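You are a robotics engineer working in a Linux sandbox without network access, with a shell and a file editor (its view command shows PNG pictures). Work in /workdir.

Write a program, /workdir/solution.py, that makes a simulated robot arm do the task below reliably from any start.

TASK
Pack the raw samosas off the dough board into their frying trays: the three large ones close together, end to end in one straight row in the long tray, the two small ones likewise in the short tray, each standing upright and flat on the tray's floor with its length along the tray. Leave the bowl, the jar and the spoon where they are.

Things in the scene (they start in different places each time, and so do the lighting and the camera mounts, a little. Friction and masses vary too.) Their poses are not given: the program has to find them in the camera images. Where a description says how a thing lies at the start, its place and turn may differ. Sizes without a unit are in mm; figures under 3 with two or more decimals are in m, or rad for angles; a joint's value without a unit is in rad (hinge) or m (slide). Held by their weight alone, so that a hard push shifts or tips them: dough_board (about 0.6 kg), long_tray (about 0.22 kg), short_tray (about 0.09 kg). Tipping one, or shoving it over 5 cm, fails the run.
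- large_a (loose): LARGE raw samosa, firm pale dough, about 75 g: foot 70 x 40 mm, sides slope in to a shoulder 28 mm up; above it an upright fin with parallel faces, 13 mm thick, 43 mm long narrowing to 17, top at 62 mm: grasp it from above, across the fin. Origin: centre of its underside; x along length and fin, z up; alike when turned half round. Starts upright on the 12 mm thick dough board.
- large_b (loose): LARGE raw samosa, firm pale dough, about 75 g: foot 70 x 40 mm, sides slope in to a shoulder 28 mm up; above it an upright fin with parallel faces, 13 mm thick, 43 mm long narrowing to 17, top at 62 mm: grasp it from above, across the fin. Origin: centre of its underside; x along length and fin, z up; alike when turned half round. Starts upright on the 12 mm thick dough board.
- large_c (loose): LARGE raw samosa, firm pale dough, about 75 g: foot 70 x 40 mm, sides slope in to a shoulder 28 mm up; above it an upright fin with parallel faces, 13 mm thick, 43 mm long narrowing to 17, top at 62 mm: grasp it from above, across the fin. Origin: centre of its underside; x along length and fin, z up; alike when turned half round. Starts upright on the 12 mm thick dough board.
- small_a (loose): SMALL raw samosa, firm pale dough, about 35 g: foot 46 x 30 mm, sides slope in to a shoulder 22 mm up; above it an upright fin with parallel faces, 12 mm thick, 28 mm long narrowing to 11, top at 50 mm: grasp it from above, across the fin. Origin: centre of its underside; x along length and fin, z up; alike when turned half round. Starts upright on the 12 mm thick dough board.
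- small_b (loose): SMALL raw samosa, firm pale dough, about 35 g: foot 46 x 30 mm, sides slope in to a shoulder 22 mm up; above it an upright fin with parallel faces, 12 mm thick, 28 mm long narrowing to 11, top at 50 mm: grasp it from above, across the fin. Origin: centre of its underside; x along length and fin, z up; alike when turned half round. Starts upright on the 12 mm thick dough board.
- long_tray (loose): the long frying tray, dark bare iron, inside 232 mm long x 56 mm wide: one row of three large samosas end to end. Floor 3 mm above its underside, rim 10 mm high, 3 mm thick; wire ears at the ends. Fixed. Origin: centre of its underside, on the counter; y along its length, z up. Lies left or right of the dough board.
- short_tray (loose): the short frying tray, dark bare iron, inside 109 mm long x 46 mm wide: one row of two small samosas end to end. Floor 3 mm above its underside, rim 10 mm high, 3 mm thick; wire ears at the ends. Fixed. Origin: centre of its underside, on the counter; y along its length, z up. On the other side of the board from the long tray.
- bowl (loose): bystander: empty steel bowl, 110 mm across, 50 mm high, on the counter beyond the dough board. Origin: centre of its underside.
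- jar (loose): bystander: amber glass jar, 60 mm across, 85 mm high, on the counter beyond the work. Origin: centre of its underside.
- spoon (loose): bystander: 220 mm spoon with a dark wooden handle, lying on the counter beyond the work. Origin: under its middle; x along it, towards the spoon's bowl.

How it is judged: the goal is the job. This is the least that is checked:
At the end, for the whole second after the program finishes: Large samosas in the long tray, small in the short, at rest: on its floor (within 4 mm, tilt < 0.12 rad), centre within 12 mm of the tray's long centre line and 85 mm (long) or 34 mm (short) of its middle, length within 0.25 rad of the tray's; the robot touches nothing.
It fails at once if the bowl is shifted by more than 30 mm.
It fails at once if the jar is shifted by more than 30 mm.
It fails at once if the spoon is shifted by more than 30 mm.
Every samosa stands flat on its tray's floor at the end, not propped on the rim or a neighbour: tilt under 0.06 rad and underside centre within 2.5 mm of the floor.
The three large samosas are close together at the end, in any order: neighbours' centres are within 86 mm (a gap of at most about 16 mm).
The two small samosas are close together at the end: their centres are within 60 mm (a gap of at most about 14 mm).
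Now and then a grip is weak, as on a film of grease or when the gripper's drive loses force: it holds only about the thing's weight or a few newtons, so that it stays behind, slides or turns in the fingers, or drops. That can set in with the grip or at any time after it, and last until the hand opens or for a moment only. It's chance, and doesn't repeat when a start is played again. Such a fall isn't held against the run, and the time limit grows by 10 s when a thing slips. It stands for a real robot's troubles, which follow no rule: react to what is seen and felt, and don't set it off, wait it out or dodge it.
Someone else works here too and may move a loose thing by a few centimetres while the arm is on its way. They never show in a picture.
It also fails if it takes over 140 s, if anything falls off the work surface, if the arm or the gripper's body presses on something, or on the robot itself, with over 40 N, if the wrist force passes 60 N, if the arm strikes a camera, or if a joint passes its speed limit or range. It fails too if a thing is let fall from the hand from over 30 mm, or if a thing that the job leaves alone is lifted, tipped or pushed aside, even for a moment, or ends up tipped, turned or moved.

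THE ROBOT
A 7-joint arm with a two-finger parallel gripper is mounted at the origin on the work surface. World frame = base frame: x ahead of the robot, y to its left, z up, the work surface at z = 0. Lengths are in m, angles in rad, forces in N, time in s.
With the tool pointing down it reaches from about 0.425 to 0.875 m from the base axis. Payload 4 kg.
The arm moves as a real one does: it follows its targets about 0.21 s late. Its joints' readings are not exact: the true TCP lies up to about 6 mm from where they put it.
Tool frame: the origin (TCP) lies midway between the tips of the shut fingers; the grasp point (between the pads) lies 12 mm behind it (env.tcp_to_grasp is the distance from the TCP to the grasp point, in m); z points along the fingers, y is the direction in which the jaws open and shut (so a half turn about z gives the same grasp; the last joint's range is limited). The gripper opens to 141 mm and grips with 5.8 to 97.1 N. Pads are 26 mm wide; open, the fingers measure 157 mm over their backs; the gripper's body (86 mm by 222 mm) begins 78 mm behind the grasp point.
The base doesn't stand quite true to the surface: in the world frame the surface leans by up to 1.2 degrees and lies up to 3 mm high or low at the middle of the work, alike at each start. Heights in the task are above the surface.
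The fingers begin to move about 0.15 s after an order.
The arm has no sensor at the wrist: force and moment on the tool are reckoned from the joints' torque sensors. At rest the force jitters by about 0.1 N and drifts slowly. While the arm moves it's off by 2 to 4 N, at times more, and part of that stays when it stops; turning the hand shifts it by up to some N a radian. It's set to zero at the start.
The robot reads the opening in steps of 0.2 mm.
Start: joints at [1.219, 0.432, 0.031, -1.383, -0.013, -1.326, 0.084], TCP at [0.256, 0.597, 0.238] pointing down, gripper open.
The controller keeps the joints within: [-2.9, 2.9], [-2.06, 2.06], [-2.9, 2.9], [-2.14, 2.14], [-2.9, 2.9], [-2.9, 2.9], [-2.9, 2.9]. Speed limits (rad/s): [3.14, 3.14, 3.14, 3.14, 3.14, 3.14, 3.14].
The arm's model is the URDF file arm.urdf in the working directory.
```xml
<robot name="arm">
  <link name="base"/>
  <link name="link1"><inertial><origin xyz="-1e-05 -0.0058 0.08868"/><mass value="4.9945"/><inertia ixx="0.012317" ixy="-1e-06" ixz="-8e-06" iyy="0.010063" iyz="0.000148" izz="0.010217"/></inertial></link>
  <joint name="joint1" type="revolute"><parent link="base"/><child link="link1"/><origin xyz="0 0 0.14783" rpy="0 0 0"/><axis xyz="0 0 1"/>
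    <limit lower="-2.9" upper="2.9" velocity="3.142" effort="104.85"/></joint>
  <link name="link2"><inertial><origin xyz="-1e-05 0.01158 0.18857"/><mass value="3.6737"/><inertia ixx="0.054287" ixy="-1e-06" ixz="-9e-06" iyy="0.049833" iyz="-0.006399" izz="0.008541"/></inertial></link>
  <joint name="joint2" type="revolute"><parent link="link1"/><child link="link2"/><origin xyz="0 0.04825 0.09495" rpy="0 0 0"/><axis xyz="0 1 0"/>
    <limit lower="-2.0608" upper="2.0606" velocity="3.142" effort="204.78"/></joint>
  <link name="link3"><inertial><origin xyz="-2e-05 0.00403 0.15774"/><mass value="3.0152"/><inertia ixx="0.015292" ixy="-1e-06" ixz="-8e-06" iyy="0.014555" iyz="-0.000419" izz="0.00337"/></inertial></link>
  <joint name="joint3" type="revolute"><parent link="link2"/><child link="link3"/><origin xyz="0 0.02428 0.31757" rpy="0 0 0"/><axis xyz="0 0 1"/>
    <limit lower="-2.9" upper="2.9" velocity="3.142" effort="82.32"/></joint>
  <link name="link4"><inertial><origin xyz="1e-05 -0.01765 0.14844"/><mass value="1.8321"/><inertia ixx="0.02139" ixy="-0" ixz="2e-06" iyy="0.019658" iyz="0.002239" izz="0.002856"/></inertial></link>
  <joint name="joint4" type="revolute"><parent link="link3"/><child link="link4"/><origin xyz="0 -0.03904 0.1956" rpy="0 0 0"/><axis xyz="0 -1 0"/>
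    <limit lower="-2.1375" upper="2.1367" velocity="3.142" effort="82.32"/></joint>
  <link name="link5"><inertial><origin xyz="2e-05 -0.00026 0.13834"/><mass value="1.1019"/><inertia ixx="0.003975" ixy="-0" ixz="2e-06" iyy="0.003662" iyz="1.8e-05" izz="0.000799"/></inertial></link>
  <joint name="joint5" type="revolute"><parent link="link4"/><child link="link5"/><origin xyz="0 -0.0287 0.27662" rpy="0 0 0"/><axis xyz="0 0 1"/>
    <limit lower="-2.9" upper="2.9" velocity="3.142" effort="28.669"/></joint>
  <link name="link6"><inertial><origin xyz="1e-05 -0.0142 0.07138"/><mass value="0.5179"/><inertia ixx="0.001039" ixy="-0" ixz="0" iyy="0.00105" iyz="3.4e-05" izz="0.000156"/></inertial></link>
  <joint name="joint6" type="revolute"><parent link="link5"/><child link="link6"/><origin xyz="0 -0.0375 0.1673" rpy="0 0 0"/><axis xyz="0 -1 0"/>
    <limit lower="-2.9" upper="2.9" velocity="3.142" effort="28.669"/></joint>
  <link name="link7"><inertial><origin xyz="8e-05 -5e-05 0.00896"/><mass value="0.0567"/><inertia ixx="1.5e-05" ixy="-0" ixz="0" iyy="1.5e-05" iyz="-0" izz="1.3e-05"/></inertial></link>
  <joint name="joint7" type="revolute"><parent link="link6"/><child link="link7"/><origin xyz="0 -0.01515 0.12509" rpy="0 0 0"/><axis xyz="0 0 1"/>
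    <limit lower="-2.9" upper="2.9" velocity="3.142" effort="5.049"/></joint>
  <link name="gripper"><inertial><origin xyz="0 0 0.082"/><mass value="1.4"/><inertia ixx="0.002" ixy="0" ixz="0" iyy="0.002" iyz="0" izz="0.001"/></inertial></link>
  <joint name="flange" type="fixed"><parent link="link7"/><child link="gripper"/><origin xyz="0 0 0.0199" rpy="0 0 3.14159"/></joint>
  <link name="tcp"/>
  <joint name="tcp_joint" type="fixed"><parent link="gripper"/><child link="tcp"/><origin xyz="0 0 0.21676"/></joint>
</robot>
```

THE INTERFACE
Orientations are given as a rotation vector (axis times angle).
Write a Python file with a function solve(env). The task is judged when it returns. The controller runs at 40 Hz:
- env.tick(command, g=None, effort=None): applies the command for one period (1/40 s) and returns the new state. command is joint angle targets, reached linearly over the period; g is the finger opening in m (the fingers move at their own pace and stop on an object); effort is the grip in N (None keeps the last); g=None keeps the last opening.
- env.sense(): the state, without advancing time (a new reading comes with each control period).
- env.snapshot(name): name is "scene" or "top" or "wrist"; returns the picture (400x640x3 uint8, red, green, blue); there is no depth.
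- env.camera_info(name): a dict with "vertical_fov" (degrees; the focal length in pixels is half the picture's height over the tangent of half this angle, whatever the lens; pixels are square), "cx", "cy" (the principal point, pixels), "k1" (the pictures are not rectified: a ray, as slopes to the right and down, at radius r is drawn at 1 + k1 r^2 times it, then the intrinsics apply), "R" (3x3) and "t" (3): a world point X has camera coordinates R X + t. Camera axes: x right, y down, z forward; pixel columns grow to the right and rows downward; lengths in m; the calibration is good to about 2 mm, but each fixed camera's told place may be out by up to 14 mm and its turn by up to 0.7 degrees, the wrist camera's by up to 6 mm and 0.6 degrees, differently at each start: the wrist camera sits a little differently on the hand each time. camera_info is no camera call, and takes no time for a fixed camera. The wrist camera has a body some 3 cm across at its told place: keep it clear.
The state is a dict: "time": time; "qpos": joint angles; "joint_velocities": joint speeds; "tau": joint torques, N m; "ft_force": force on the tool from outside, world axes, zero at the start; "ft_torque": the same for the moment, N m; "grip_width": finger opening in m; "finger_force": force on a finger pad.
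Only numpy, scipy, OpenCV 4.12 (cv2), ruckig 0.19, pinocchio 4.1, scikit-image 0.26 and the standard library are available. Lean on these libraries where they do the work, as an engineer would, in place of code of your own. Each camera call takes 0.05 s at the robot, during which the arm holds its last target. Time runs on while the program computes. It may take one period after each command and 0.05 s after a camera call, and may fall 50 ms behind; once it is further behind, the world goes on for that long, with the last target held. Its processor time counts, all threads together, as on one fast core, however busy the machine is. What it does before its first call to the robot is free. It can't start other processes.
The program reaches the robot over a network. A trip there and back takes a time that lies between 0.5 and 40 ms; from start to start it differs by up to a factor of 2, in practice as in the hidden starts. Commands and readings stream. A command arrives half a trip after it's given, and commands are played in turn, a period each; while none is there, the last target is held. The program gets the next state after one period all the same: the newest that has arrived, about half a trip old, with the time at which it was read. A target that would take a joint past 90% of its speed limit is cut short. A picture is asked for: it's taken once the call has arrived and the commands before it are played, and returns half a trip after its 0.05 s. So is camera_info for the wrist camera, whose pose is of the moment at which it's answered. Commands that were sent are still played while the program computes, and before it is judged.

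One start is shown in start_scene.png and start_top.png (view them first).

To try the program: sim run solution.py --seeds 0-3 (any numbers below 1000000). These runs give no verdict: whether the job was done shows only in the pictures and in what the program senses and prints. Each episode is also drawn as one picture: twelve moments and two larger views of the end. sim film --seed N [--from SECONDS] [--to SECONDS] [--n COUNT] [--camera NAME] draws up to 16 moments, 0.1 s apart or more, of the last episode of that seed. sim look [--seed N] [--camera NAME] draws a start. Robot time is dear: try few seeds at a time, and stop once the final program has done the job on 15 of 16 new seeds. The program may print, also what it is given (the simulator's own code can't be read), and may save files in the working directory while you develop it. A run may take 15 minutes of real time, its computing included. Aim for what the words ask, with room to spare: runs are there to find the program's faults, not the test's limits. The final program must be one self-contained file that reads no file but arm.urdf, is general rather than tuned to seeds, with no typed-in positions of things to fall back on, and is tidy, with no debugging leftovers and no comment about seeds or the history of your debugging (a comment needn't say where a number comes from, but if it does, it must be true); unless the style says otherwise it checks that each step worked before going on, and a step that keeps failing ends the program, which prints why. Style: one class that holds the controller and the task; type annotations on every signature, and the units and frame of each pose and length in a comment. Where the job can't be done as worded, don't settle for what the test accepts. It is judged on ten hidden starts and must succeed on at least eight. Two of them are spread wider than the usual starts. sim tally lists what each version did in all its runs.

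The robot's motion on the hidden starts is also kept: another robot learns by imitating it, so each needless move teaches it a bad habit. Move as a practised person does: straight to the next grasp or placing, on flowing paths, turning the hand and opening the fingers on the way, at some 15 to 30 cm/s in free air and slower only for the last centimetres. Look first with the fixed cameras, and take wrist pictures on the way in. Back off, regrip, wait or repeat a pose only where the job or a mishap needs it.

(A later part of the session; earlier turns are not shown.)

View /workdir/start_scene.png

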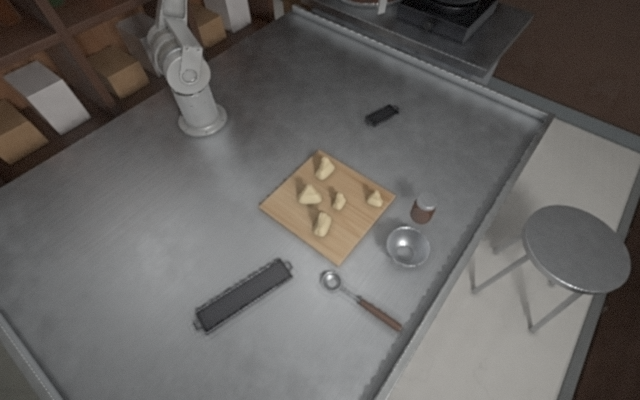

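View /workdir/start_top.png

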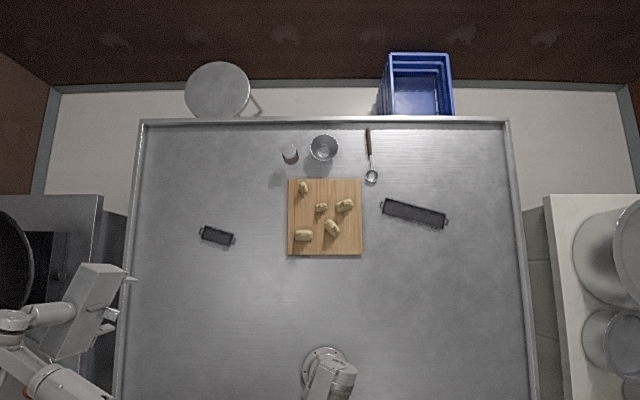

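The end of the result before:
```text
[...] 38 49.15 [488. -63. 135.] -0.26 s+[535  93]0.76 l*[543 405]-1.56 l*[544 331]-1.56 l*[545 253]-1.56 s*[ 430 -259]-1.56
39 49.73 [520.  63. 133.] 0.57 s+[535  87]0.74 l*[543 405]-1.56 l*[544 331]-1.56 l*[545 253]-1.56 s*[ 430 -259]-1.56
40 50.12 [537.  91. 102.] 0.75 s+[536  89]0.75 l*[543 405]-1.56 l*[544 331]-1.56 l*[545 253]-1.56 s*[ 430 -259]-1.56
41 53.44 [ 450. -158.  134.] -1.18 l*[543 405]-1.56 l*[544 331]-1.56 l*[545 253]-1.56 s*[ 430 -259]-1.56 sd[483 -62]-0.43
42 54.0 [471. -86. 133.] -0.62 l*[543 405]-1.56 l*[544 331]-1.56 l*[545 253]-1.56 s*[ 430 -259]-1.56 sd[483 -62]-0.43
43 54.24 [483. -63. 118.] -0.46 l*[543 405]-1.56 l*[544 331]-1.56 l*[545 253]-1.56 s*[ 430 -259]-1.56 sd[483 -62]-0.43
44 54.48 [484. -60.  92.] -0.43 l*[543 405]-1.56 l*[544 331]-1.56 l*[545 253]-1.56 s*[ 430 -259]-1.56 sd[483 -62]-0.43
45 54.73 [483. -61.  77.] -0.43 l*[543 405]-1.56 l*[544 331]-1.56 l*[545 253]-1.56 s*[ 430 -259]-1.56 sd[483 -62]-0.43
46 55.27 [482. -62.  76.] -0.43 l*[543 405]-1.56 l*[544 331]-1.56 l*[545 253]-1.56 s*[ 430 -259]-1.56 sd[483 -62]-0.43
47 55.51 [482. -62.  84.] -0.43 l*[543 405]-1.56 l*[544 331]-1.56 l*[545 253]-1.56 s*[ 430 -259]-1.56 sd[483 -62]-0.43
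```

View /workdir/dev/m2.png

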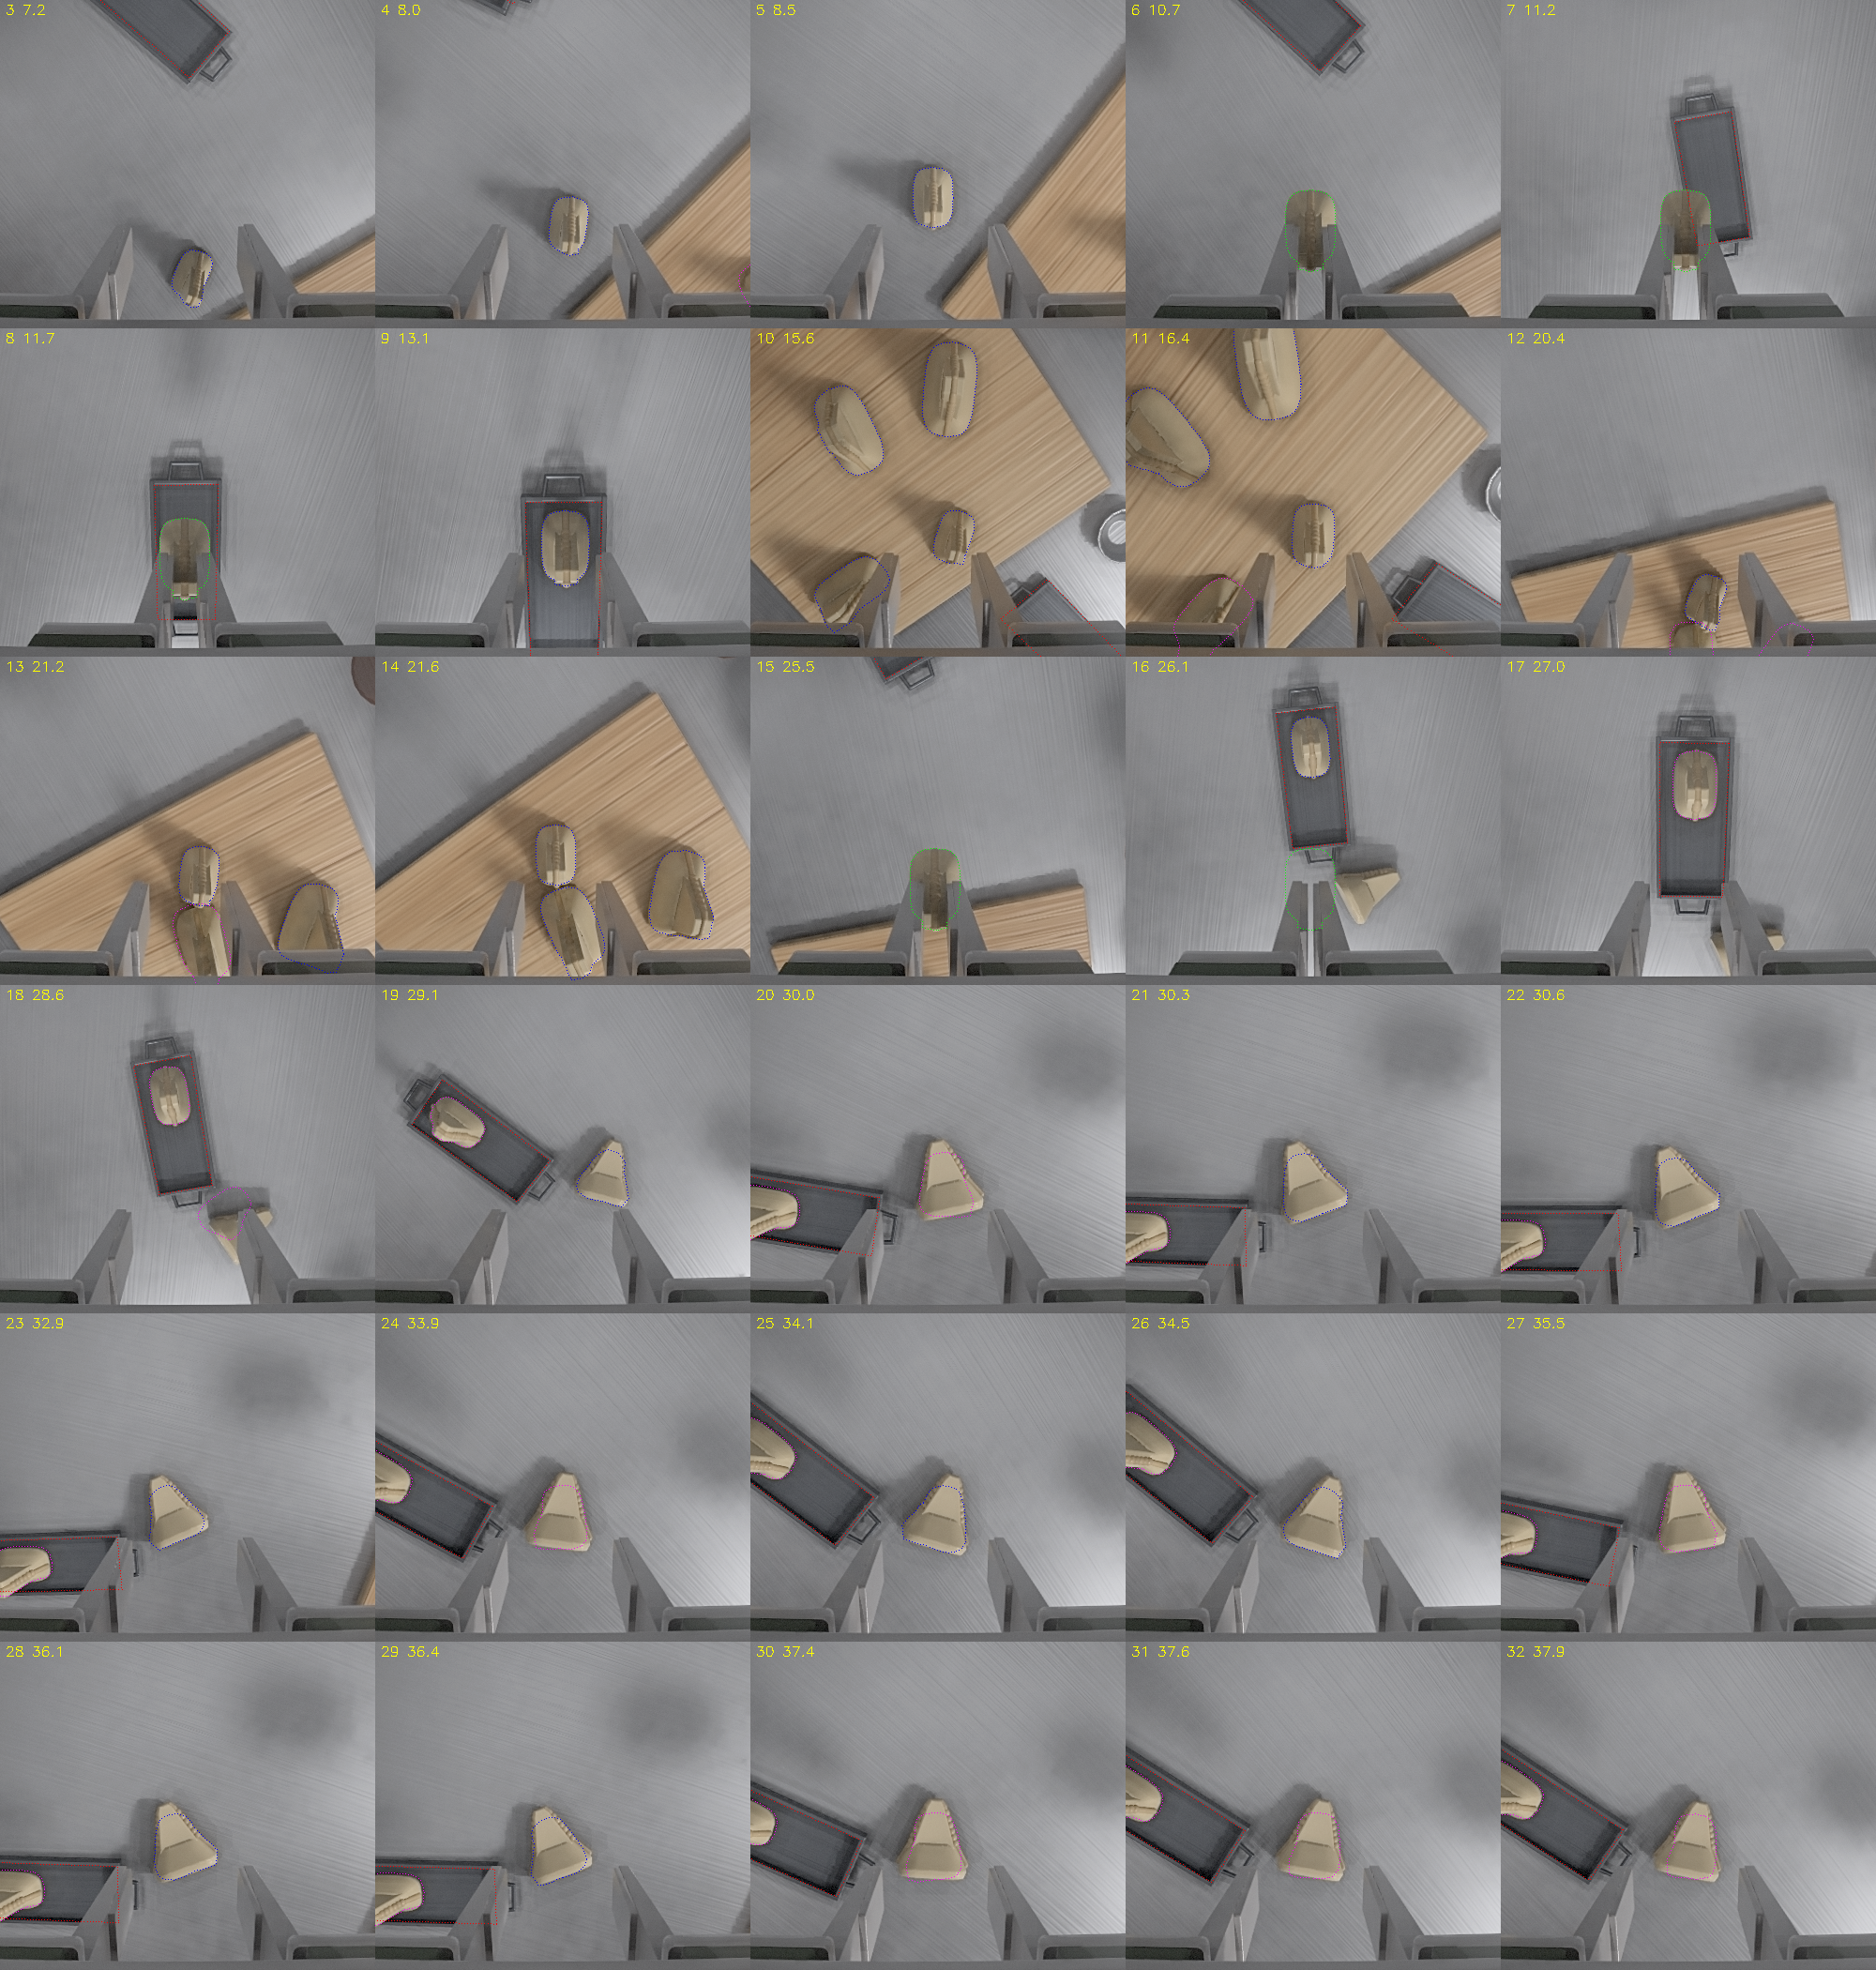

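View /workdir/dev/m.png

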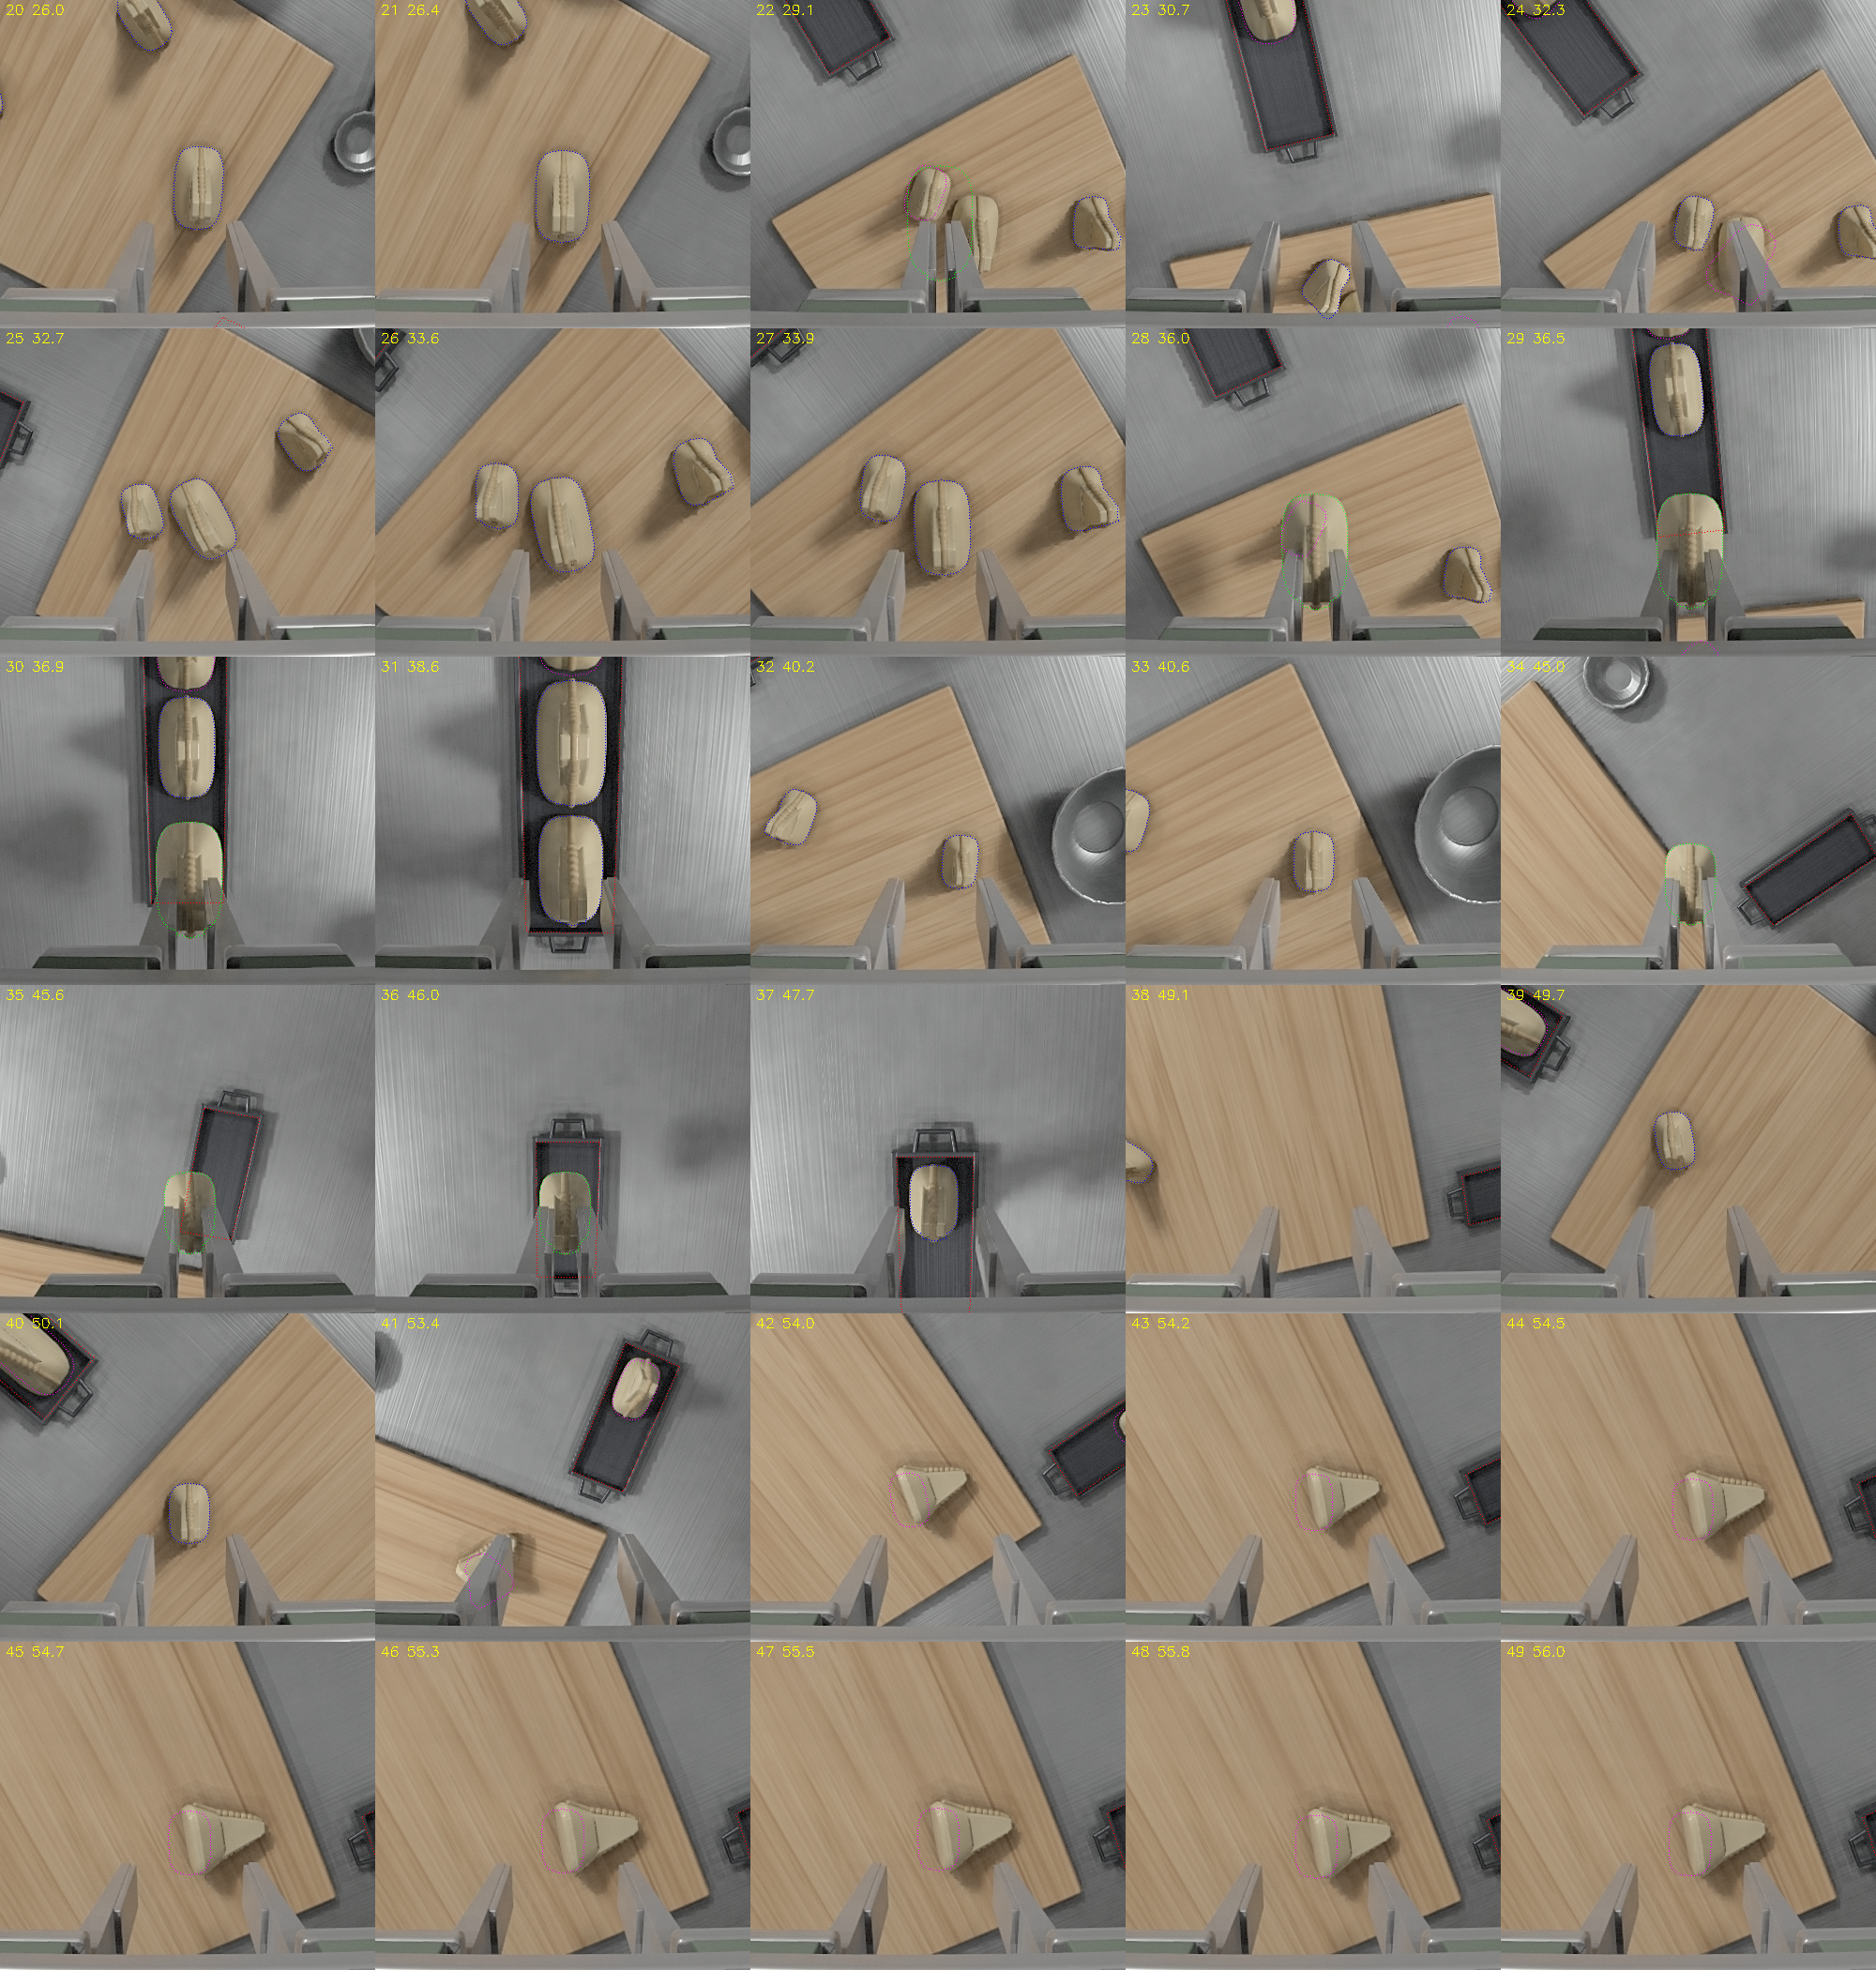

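```bash
cd /workdir; cp solution.py dev/v3.py; python3 - <<'E'
s=open('solution.py').read()
def rep(a,b):
    global s
    assert a in s,a
    s=s.replace(a,b)
def cut(a,b,new):
    global s
    i=s.index(a); j=s.index(b,i); s=s[:i]+new+s[j:]
rep("MAX_MISHAPS =","""ON_ITS_SIDE = 1.77  # rad, roll of a samosa that lies on the edges of its foot and fin
PINCH_LEAN = 0.38  # rad, the hand's lean towards the fin of a lying samosa as it takes it
RELEASE_LEAN = 1.02  # rad, its lean the other way as it stands it up
MAX_MISHAPS =""")
rep('''def box(xs''','''def is_lying(pose: Array) -> bool:
    """Whether a samosa at a world pose has fallen over."""
    return bool(pose[2, 2] < 0.6)


def box(xs''')
rep('''LARGE = make_kind(''','''# How far a samosa's pose may be from a guess: m x 3 and rad x 3, samosa frame.
STANDING = (10 * MM, 10 * MM, 5 * MM, 1e-3, 1e-3, 0.3)
ASKEW = (10 * MM, 10 * MM, 5 * MM, 0.15, 0.15, 0.3)
LYING = (10 * MM, 5 * MM, 10 * MM, 0.06, 0.3, 0.06)
HELD = (2 * MM, MM, 3 * MM, 1e-3, 0.03, 0.02)
SLIPPED = (4 * MM, MM, 8 * MM, 1e-3, 0.15, 0.02)

LARGE = make_kind(''')
rep("[2 * MM, MM, 3 * MM, 1e-3, 0.03, 0.02], view.hidden","HELD, view.hidden")
rep('''held.pose,
                                   [4 * MM, MM, 8 * MM, 1e-3, 0.15, 0.02], view.hidden)''','''held.pose, SLIPPED, view.hidden)''')
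rep("elif self.refit(view, samosa, 0.6):","elif self.refit(view, samosa):")
cut("    def refit(self","    def row(self",'''    def try_pose(self, view: Record, kind: Record, guess: Array, spread: Sequence[float]) -> Record:
        """Fit a samosa from a guess at its world pose, leaving out what seated neighbours hide."""
        hidden = view.hidden.copy()
        for other in self.samosas:
            if other.seated and 25 * MM < distance(other.pose, guess) < 90 * MM:
                hidden |= silhouette(view, other.kind.parts, other.pose)
        found = fit_samosa(view, kind, guess, spread, hidden)
        found.kind, found.askew = kind, spread is ASKEW
        if any(other.in_sight and distance(other.pose, found.pose) < 15 * MM for other in self.samosas):
            found.agree = 0.0
        return found

    def accept(self, view: Record, samosa: Record, found: Record) -> None:
        """Take a fit as the samosa's kind and world pose, resting on the board, a tray or the counter."""
        points, normals, _ = outline(view, found.kind.parts, view.hidden, found.pose)
        around = lookup(view.warm, project(view, transform(found.pose, points)) + 6 * normals, 0)
        in_tray = any((abs((np.linalg.inv(tray.pose) @ found.pose)[:2, 3]) < tray.kind.inside / 2).all() for tray in self.trays)
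        support = BOARD_TOP if around.mean() > 0.6 else TRAY_FLOOR * in_tray
        pose = found.pose if found.askew else self.settle(view, found, support + is_lying(found.pose) * found.kind.width / 2)
        samosa.seated &= distance(samosa.pose, pose) < 6 * MM
        samosa.dropped |= is_lying(pose)
        samosa.kind, samosa.pose, samosa.rough, samosa.in_sight = found.kind, pose, False, True

    def refit(self, view: Record, samosa: Record) -> bool:
        """Look for a samosa at its last world pose. Half a view of it may confirm it, but not move it."""
        if is_lying(samosa.pose):
            found = self.try_pose(view, samosa.kind, samosa.pose, LYING)
        else:
            found = self.try_pose(view, samosa.kind, make_pose(samosa.pose[:3, 3], yaw_of(samosa.pose)), STANDING)
        stayed = distance(found.pose, samosa.pose) < 6 * MM and abs(wrap(yaw_of(found.pose) - yaw_of(samosa.pose))) < 0.12
        if found.agree > (0.9 if samosa.dropped else 0.75) and found.seen > (0.35 if stayed else 0.6):
            self.accept(view, samosa, found)
        return samosa.in_sight

    def identify(self, view: Record, evidence: Array, spot: Array, fallen: Sequence[Record]) -> Record:
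        """The best fit to the dough near a world point (m) on the counter: of either kind
        standing, or failing that, askew or lying for the kinds that may have fallen."""
        def best(kind: Record, yaws: Array, roll: float) -> Array:
            height = BOARD_TOP / 2 + kind.width / 2 * np.sin(roll)
            poses = [make_pose(spot + [0, 0, height], yaw, roll=roll) @ make_pose([0, 0, -0.3 * kind.top * np.sin(roll)])
                     for yaw in yaws]
            return search(view, evidence, kind.parts, poses, 7)

        fits = []
        for kind in (LARGE, SMALL):
            guess = best(kind, np.arange(12) * np.pi / 12, 0.0)
            fits.append(self.try_pose(view, kind, guess, STANDING))
            self.step()
            if kind in fallen and fits[-1].agree < 0.92:
                fits.append(self.try_pose(view, kind, guess, ASKEW))
                fits[-1].agree -= 0.05
                for yaws in np.arange(24).reshape(4, 6) * np.pi / 12:
                    fits.append(self.try_pose(view, kind, best(kind, yaws, ON_ITS_SIDE), LYING))
                    self.step()
        return max(fits, key=lambda found: found.agree + 0.03 * (found.kind is LARGE))

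    def discover(self, view: Record, dough: Array, missed: list[Record]) -> None:
        """Explain a mask of dough by samosas: by one of those missed if it is near, else by a new one."""
        dough = dough.copy()
        unknown = view.hidden | (view.dough & (1 - dough))
        for _ in range(5):
            _, depth, _, pixel = cv2.minMaxLoc(cv2.distanceTransform(dough, cv2.DIST_L2, 3))
            if depth < 10:
                break
            spot = make_pose(back_project(view, np.array(pixel), 0.025))
            spot[2, 3] = self.counter(spot[:3, 3])
            near = [old for old in missed if not old.in_sight and distance(old.pose, spot) < (0.12 if old.dropped else 0.06)]
            old = min(near, key=lambda old: distance(old.pose, spot), default=None)
            whole = not view.hidden[max(pixel[1] - 25, 0):pixel[1] + 25, max(pixel[0] - 25, 0):pixel[0] + 25].any()
            fallen = [old.kind] if old and (old.dropped or whole) else [LARGE, SMALL] * whole
            found = self.identify(view, shrink((2.0 * dough - 1) * (1 - unknown)), spot[:3, 3], fallen)
            expected = old and old.kind is found.kind and (old.rough or old.dropped)
            if found.agree > 0.75 and found.seen > (0.45 if expected else 0.65):
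                if not old:
                    self.samosas.append(make_thing(found.kind, found.pose))
                self.accept(view, old or self.samosas[-1], found)
            done = grow(silhouette(view, found.kind.parts, found.pose), 4)
            cv2.circle(done, pixel, int(depth) + 4, 1, -1)
            unknown |= done & dough
            dough[done > 0] = 0

''')
rep("if kind in fallen and","if any(kind is other for other in fallen) and")
rep('''                samosa.seated &= distance(before, samosa.pose) < 6 * MM
''','')
rep('''            before = samosa.pose
''','')
rep("silhouette(view, samosa.kind.parts, before), 16","silhouette(view, samosa.kind.parts, samosa.pose), 16")
rep('''           reach: int) -> tuple[float, Array]:
    """Slide a shape by up to reach cells from each of some world poses. Returns the most evidence
    it can cover, and the world pose at which it does; short slides win ties."""''','''           reach: int) -> Array:
    """Slide a shape by up to reach cells from each of some world poses. Returns the world pose at
    which it covers the most evidence; short slides win ties."""''')
rep("    score, pose, shift = best","    _, pose, shift = best")
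rep("    return score, found\n","    return found\n")
# gate
rep('''        self.set_off(goal)
        self.run_until(lambda: self.level.eta < (0.75''','''        def gate() -> float:
            """World height (m) at which the hand lines up."""
            return max(goal[2, 3] + GATE, self.counter(goal[:3, 3]) + BOARD_TOP + LARGE.top + 2 * MM)

        self.set_off(goal)
        self.run_until(lambda: self.level.eta < (0.75''')
i=s.index("        for _ in range(4):\n            self.run_until(lambda: self.level.eta < 0.45)"); j=s.index("    def grasp_pose")
s=s[:i]+s[i:j].replace("goal[2, 3] + GATE","gate()")+s[j:]
cut("    def grasp_pose(","    def nearest_loose",'''    def grasp_pose(self, samosa: Record, tray: Record) -> Array:
        """World pose of the hand on a standing samosa's fin, or across the ends of a lying one's
        foot: of the two that are half a turn apart, the one with less turning."""
        lying = is_lying(samosa.pose)
        heading = np.arctan2(samosa.pose[1, 2], samosa.pose[0, 2]) if lying else yaw_of(samosa.pose)
        bearing = np.arctan2(samosa.pose[1, 3], samosa.pose[0, 3])
        now = self.level.task.current_position[2]

        def turning(yaw: float) -> float:
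            """Cost (rad) of a world yaw; from afar, room is left to the last joint's limit for corrections."""
            out_of_range = abs(yaw - bearing) > (2.72 if abs(yaw - now) < 0.8 else 2.25) - 0.4 * lying
            return 1.5 * abs(yaw - now) + abs(yaw - yaw_of(tray.pose)) + 20 * out_of_range

        yaw = min((bearing + wrap(heading + half - bearing) for half in (0, np.pi)), key=turning)
        if not lying:
            return make_pose(transform(samosa.pose, np.array([0, 0, samosa.kind.grasp])), yaw)
        side = np.sign(np.cos(yaw - heading))
        return (make_pose(transform(samosa.pose, np.array([0, 0, 2 * MM])), yaw, side * PINCH_LEAN)
                @ make_pose([3 * MM * side, 0, -7 * MM]))

''')
rep('''        """Grip the next samosa for a tray and start to lift it."""''','''        """Grip the next samosa for a tray and start to lift it; or, if it has fallen over, stand it up."""''')
rep('''            self.opening = WIDE_OPENING if target.dropped and room else OPENING
''','''            self.opening = WIDE_OPENING if target.dropped and room else OPENING
            if is_lying(target.pose):
                self.opening = target.kind.length + 18 * MM
''')
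rep('''        goal = self.approach(aim, look)
        for _ in range(3):
''','''        goal = self.approach(aim, look)
        if is_lying(target.pose):
            self.touch_down(goal[2, 3])
            self.stand_up(target)
            return
        for _ in range(3):
''')
cut("    def take(self","    def let_go",'''    def take(self, samosa: Record) -> None:
        """Close on the samosa between the fingers: on its fin, or on its ends if it is lying."""
        width = self.close_fingers()
        lying = is_lying(samosa.pose)
        if abs(width - (samosa.kind.length if lying else samosa.kind.thick)) > (5 if lying else 3) * MM:
            samosa.dropped = True
            raise InterruptedError(f"the fingers closed to {width / MM:.0f} mm, which is not a proper grip")
        pose = np.linalg.inv(self.hand_at(self.state["qpos"])) @ samosa.pose
        if not lying:
            pose = make_pose(pose[:3, 3] * [1, 0, 1], pitch=np.arctan2(pose[0, 2], pose[2, 2]))
        self.samosas = [other for other in self.samosas if other is not samosa]
        self.held = Record(kind=samosa.kind, pose=pose, origin=make_pose(samosa.pose[:3, 3], self.level.task.current_position[2]))

    def touch_down(self, lowest: float) -> None:
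        """End an approach by feeling for contact, down to a world height (m) of the TCP at the lowest."""
        self.run_until(lambda: self.upright.eta < PERIOD or self.push() > 2 * TOUCH_FORCE)
        time = (self.height - lowest) / TOUCH_SPEED + 0.35
        self.head_for_height(lowest, TOUCH_SPEED)
        if self.run_until(lambda: self.push() > TOUCH_FORCE, max(time, PERIOD)):
            self.yield_to_contact()

    def free_patch(self, side: float) -> Array:
        """World pose of the leaning hand for standing a samosa up: over bare counter on the near
        side of the work, with room for the gripper's body. It leans away from side * its x axis."""
        x, y, now = self.level.task.current_position[:3]
        best, pose = np.inf, None
        for radius, bearing, turn in product((0.48, 0.54), np.linspace(-1.3, 1.3, 27), (-1.57, -1.0, 1.0, 1.57)):
            spot = radius * np.array([np.cos(bearing), np.sin(bearing), 0])
            yaw = bearing + wrap(turn + np.pi * (side > 0))
            leaning = make_pose(spot, bearing + turn)
            body = transform(leaning, box([60, 230], [-120, 120], [0]))
            others = [(np.linalg.inv(leaning) @ samosa.pose)[:2, 3] for samosa in self.samosas]
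            trays = [(abs(transform(np.linalg.inv(tray.pose), spot)[:2]) - tray.kind.inside / 2).max() for tray in self.trays]
            free = (np.linalg.norm(spot[:2] - self.board) > 0.25 and min(trays) > 0.065 and abs(yaw - bearing) < 2.2
                    and body[:, 0].max() < self.board[0] + 0.08 and abs(body[:, 1]).max() < -MAP_CORNER[1]
                    and not any(-0.1 < along < 0.26 and abs(across) < 0.16 for along, across in others))
            cost = np.hypot(spot[0] - x, spot[1] - y) + 0.1 * abs(yaw - now)
            if free and cost < best:
                best, pose = cost, make_pose([*spot[:2], self.counter(spot) + 15 * MM], yaw, -side * RELEASE_LEAN)
        if pose is None:
            raise RuntimeError("there is no room to stand a fallen samosa up")
        return pose

    def stand_up(self, samosa: Record) -> None:
        """Pinch a lying samosa, turn it nearly upright over free counter, and let it rock onto its foot."""
        goal = self.free_patch(np.sign(self.level.task.current_position[3]))
        self.take(samosa)
        self.rise()
        self.run_until(lambda: self.upright.eta < 0.25)
        self.head_for(goal)
        self.run_until(lambda: self.level.eta < 0.2)
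        self.head_for_height(goal[2, 3] + 10 * MM, DESCENT_SPEED, TOUCH_SPEED)
        self.touch_down(goal[2, 3] - 3 * MM)
        self.opening = samosa.kind.length + 24 * MM
        self.let_go().dropped = True
        self.run_until(lambda: self.state["grip_width"] > samosa.kind.length + 14 * MM, 1.0)
        self.rise()
        self.run_until(lambda: self.upright.eta < 0.2)

''')
rep('''        self.run_until(lambda: self.upright.eta < PERIOD or self.push() > 2 * TOUCH_FORCE)
        self.head_for_height(goal[2, 3] - 8 * MM, TOUCH_SPEED)
        self.run_until(lambda: self.push() > TOUCH_FORCE, 1.3)
        self.yield_to_contact()
        samosa =''','''        self.touch_down(goal[2, 3] - 8 * MM)
        samosa =''')
rep('''                    if not self.held:
                        self.pick(tray)
''','''                    for _ in range(MAX_STAND_UPS + 1):
                        if not self.held:
                            self.pick(tray)
                    if not self.held:
                        raise RuntimeError("a fallen samosa does not stay standing")
''')
rep("MAX_MISHAPS =","MAX_STAND_UPS = 3  # in a row\nMAX_MISHAPS =")
rep("from types import","from itertools import product\nfrom types import")
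rep("        enough = min(self.state[\"grip_width\"] + 4 * MM, OPENING - 4 * MM)\n","        enough = min(self.state[\"grip_width\"] + 4 * MM, OPENING - 4 * MM)\n")
open('solution.py','w').write(s)
E
python3 dev/path.py dev/d_61340889.pkl 16 26; python3 dev/replay.py dev/d_61340889.pkl 16 26; cp dev/m.png dev/a.png; python3 dev/replay.py dev/d_f35a5fa2.pkl 41 46;  python3 -c "
import cv2,numpy as np; cv2.imwrite('dev/m.png',np.vstack([cv2.imread('dev/a.png'),cv2.imread('dev/m.png')]))"; python3 dev/stat.py dev/r_[123]*
```

View /workdir/dev/m.png

```text
16 26.08 [578. 339. 134.] 1.74 l[457 -84]-0.02 l[627  -3]0.88 l[544  19]1.33 s*+[566 418]-1.29
17 26.98 [576. 366.  82.] 1.87 l[457 -84]-0.02 l[627  -3]0.88 l[544  19]1.33 s*[566 418]-1.29
18 28.57 [584. 359. 138.] 1.7 l[457 -84]-0.02 l[627  -3]0.88 l[544  19]1.33 s*[566 418]-1.29 sdr[622 327]0.77
19 29.14 [611. 336. 138.] 0.97 l[457 -84]-0.02 l[627  -3]0.88 l[544  19]1.33 s*[566 418]-1.29 sd+[625 297]-0.89
20 30.03 [631. 314.  80.] 0.47 l[457 -84]-0.02 l[627  -3]0.88 l[544  19]1.33 s*[566 418]-1.29 sd+[625 297]-0.89
21 30.27 [635. 307.  78.] 0.32 l[457 -84]-0.02 l[627  -3]0.88 l[544  19]1.33 s*[566 418]-1.29 sd+[624 297]-0.90
22 30.59 [639. 305.  79.] 0.28 l[457 -84]-0.02 l[627  -3]0.88 l[544  19]1.33 s*[566 418]-1.29 sd+[624 297]-0.90
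23 32.88 [646. 301. 106.] 0.25 l[457 -84]-0.02 l[627  -3]0.88 l[544  19]1.33 s*[566 418]-1.29 sd+[624 297]-0.90
24 33.9 [638. 308.  81.] 0.8 l[457 -84]-0.02 l[627  -3]0.88 l[544  19]1.33 s*[566 418]-1.29 sd+[624 297]-0.90
25 34.14 [636. 310.  79.] 0.97 l[457 -84]-0.02 l[627  -3]0.88 l[544  19]1.33 s*[566 418]-1.29 sd+[625 297]-0.89
dev/r_144479a4.pkl 0/5 2/5 3/5 3/5 0/5T(0,-28) 0/5T(1,-27) 0/5T(1,-27) 1/5T 2/5 2/5 2/5 2/5 2/5 2/5T(2,-29) 1/5T(2,-29) 1/5T(2,-29) 2/5T 3/5 2/5 2/5 0/5T(1,-34) 0/5T(1,-33) 0/5T(1,-33) 1/5T 2/5 2/5 0/5T(-0,-34) 1/5T(-0,-34) 1/5T(-0,-34) 2/5T 1/5 1/5 0/5T(0,-34) 1/5T(1,-33) 1/5T(1,-33) 2/5T [0.031 0.097]
dev/r_15acb3e1.pkl 0/5 3/5 3/5 3/5 0/5T(-0,-34) 0/5T(-0,-33) 0/5T(-0,-33) 1/5T 0/5 2/5 2/5 2/5 0/5T(-0,-34) 1/5T(-0,-34) 1/5T(-0,-34) 2/5T 2/5 3/5 3/5 2/5T(0,-36) 1/5T(1,-35) 1/5T(1,-34) 1/5 1/5 1/5 1/5T(1,-34) 2/5T(1,-33) 1/5T(1,-33) [0.035 0.085]
dev/r_2e97e816.pkl 1/5 1/5 0/5T(0,-34) 0/5T(1,-32) 0/5T(1,-32) 1/5T 2/5 2/5 0/5T(0,-36) 1/5T(1,-34) 1/5T(1,-33) 2/5T 3/5 3/5 0/5t(-0,-35) 1/5T(0,-34) 1/5T(0,-34) 2/5T 2/5 1/5 1/5 1/5T(-0,-28) 0/5T(0,-27) 0/5T(0,-27) 1/5T 1/5 1/5 1/5 1/5T(-0,-29) 1/5T(0,-28) 1/5T(1,-27) 2/5T [0.033 0.064]
dev/r_33845a0b.pkl 3/5 3/5 1/5T(-0,-28) 0/5T(0,-27) 0/5T(0,-27) 1/5T 1/5 2/5 1/5t(-0,-29) 1/5T(0,-28) 1/5T(0,-28) 2/5T 3/5 3/5 0/5T(0,-34) 0/5T(0,-34) 0/5T(0,-34) 1/5T 1/5 1/5 0/5T(1,-34) 1/5T(1,-33) 1/5T(1,-34) 2/5T 1/5 1/5 0/5T(0,-33) 1/5T(0,-33) 1/5T(0,-34) 2/5T [0.036 0.09 ]
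0 [0.3  0.37 0.52 0.86 0.9  0.94]
1 [0.83 0.85 0.89 0.95 0.97 0.98]
```

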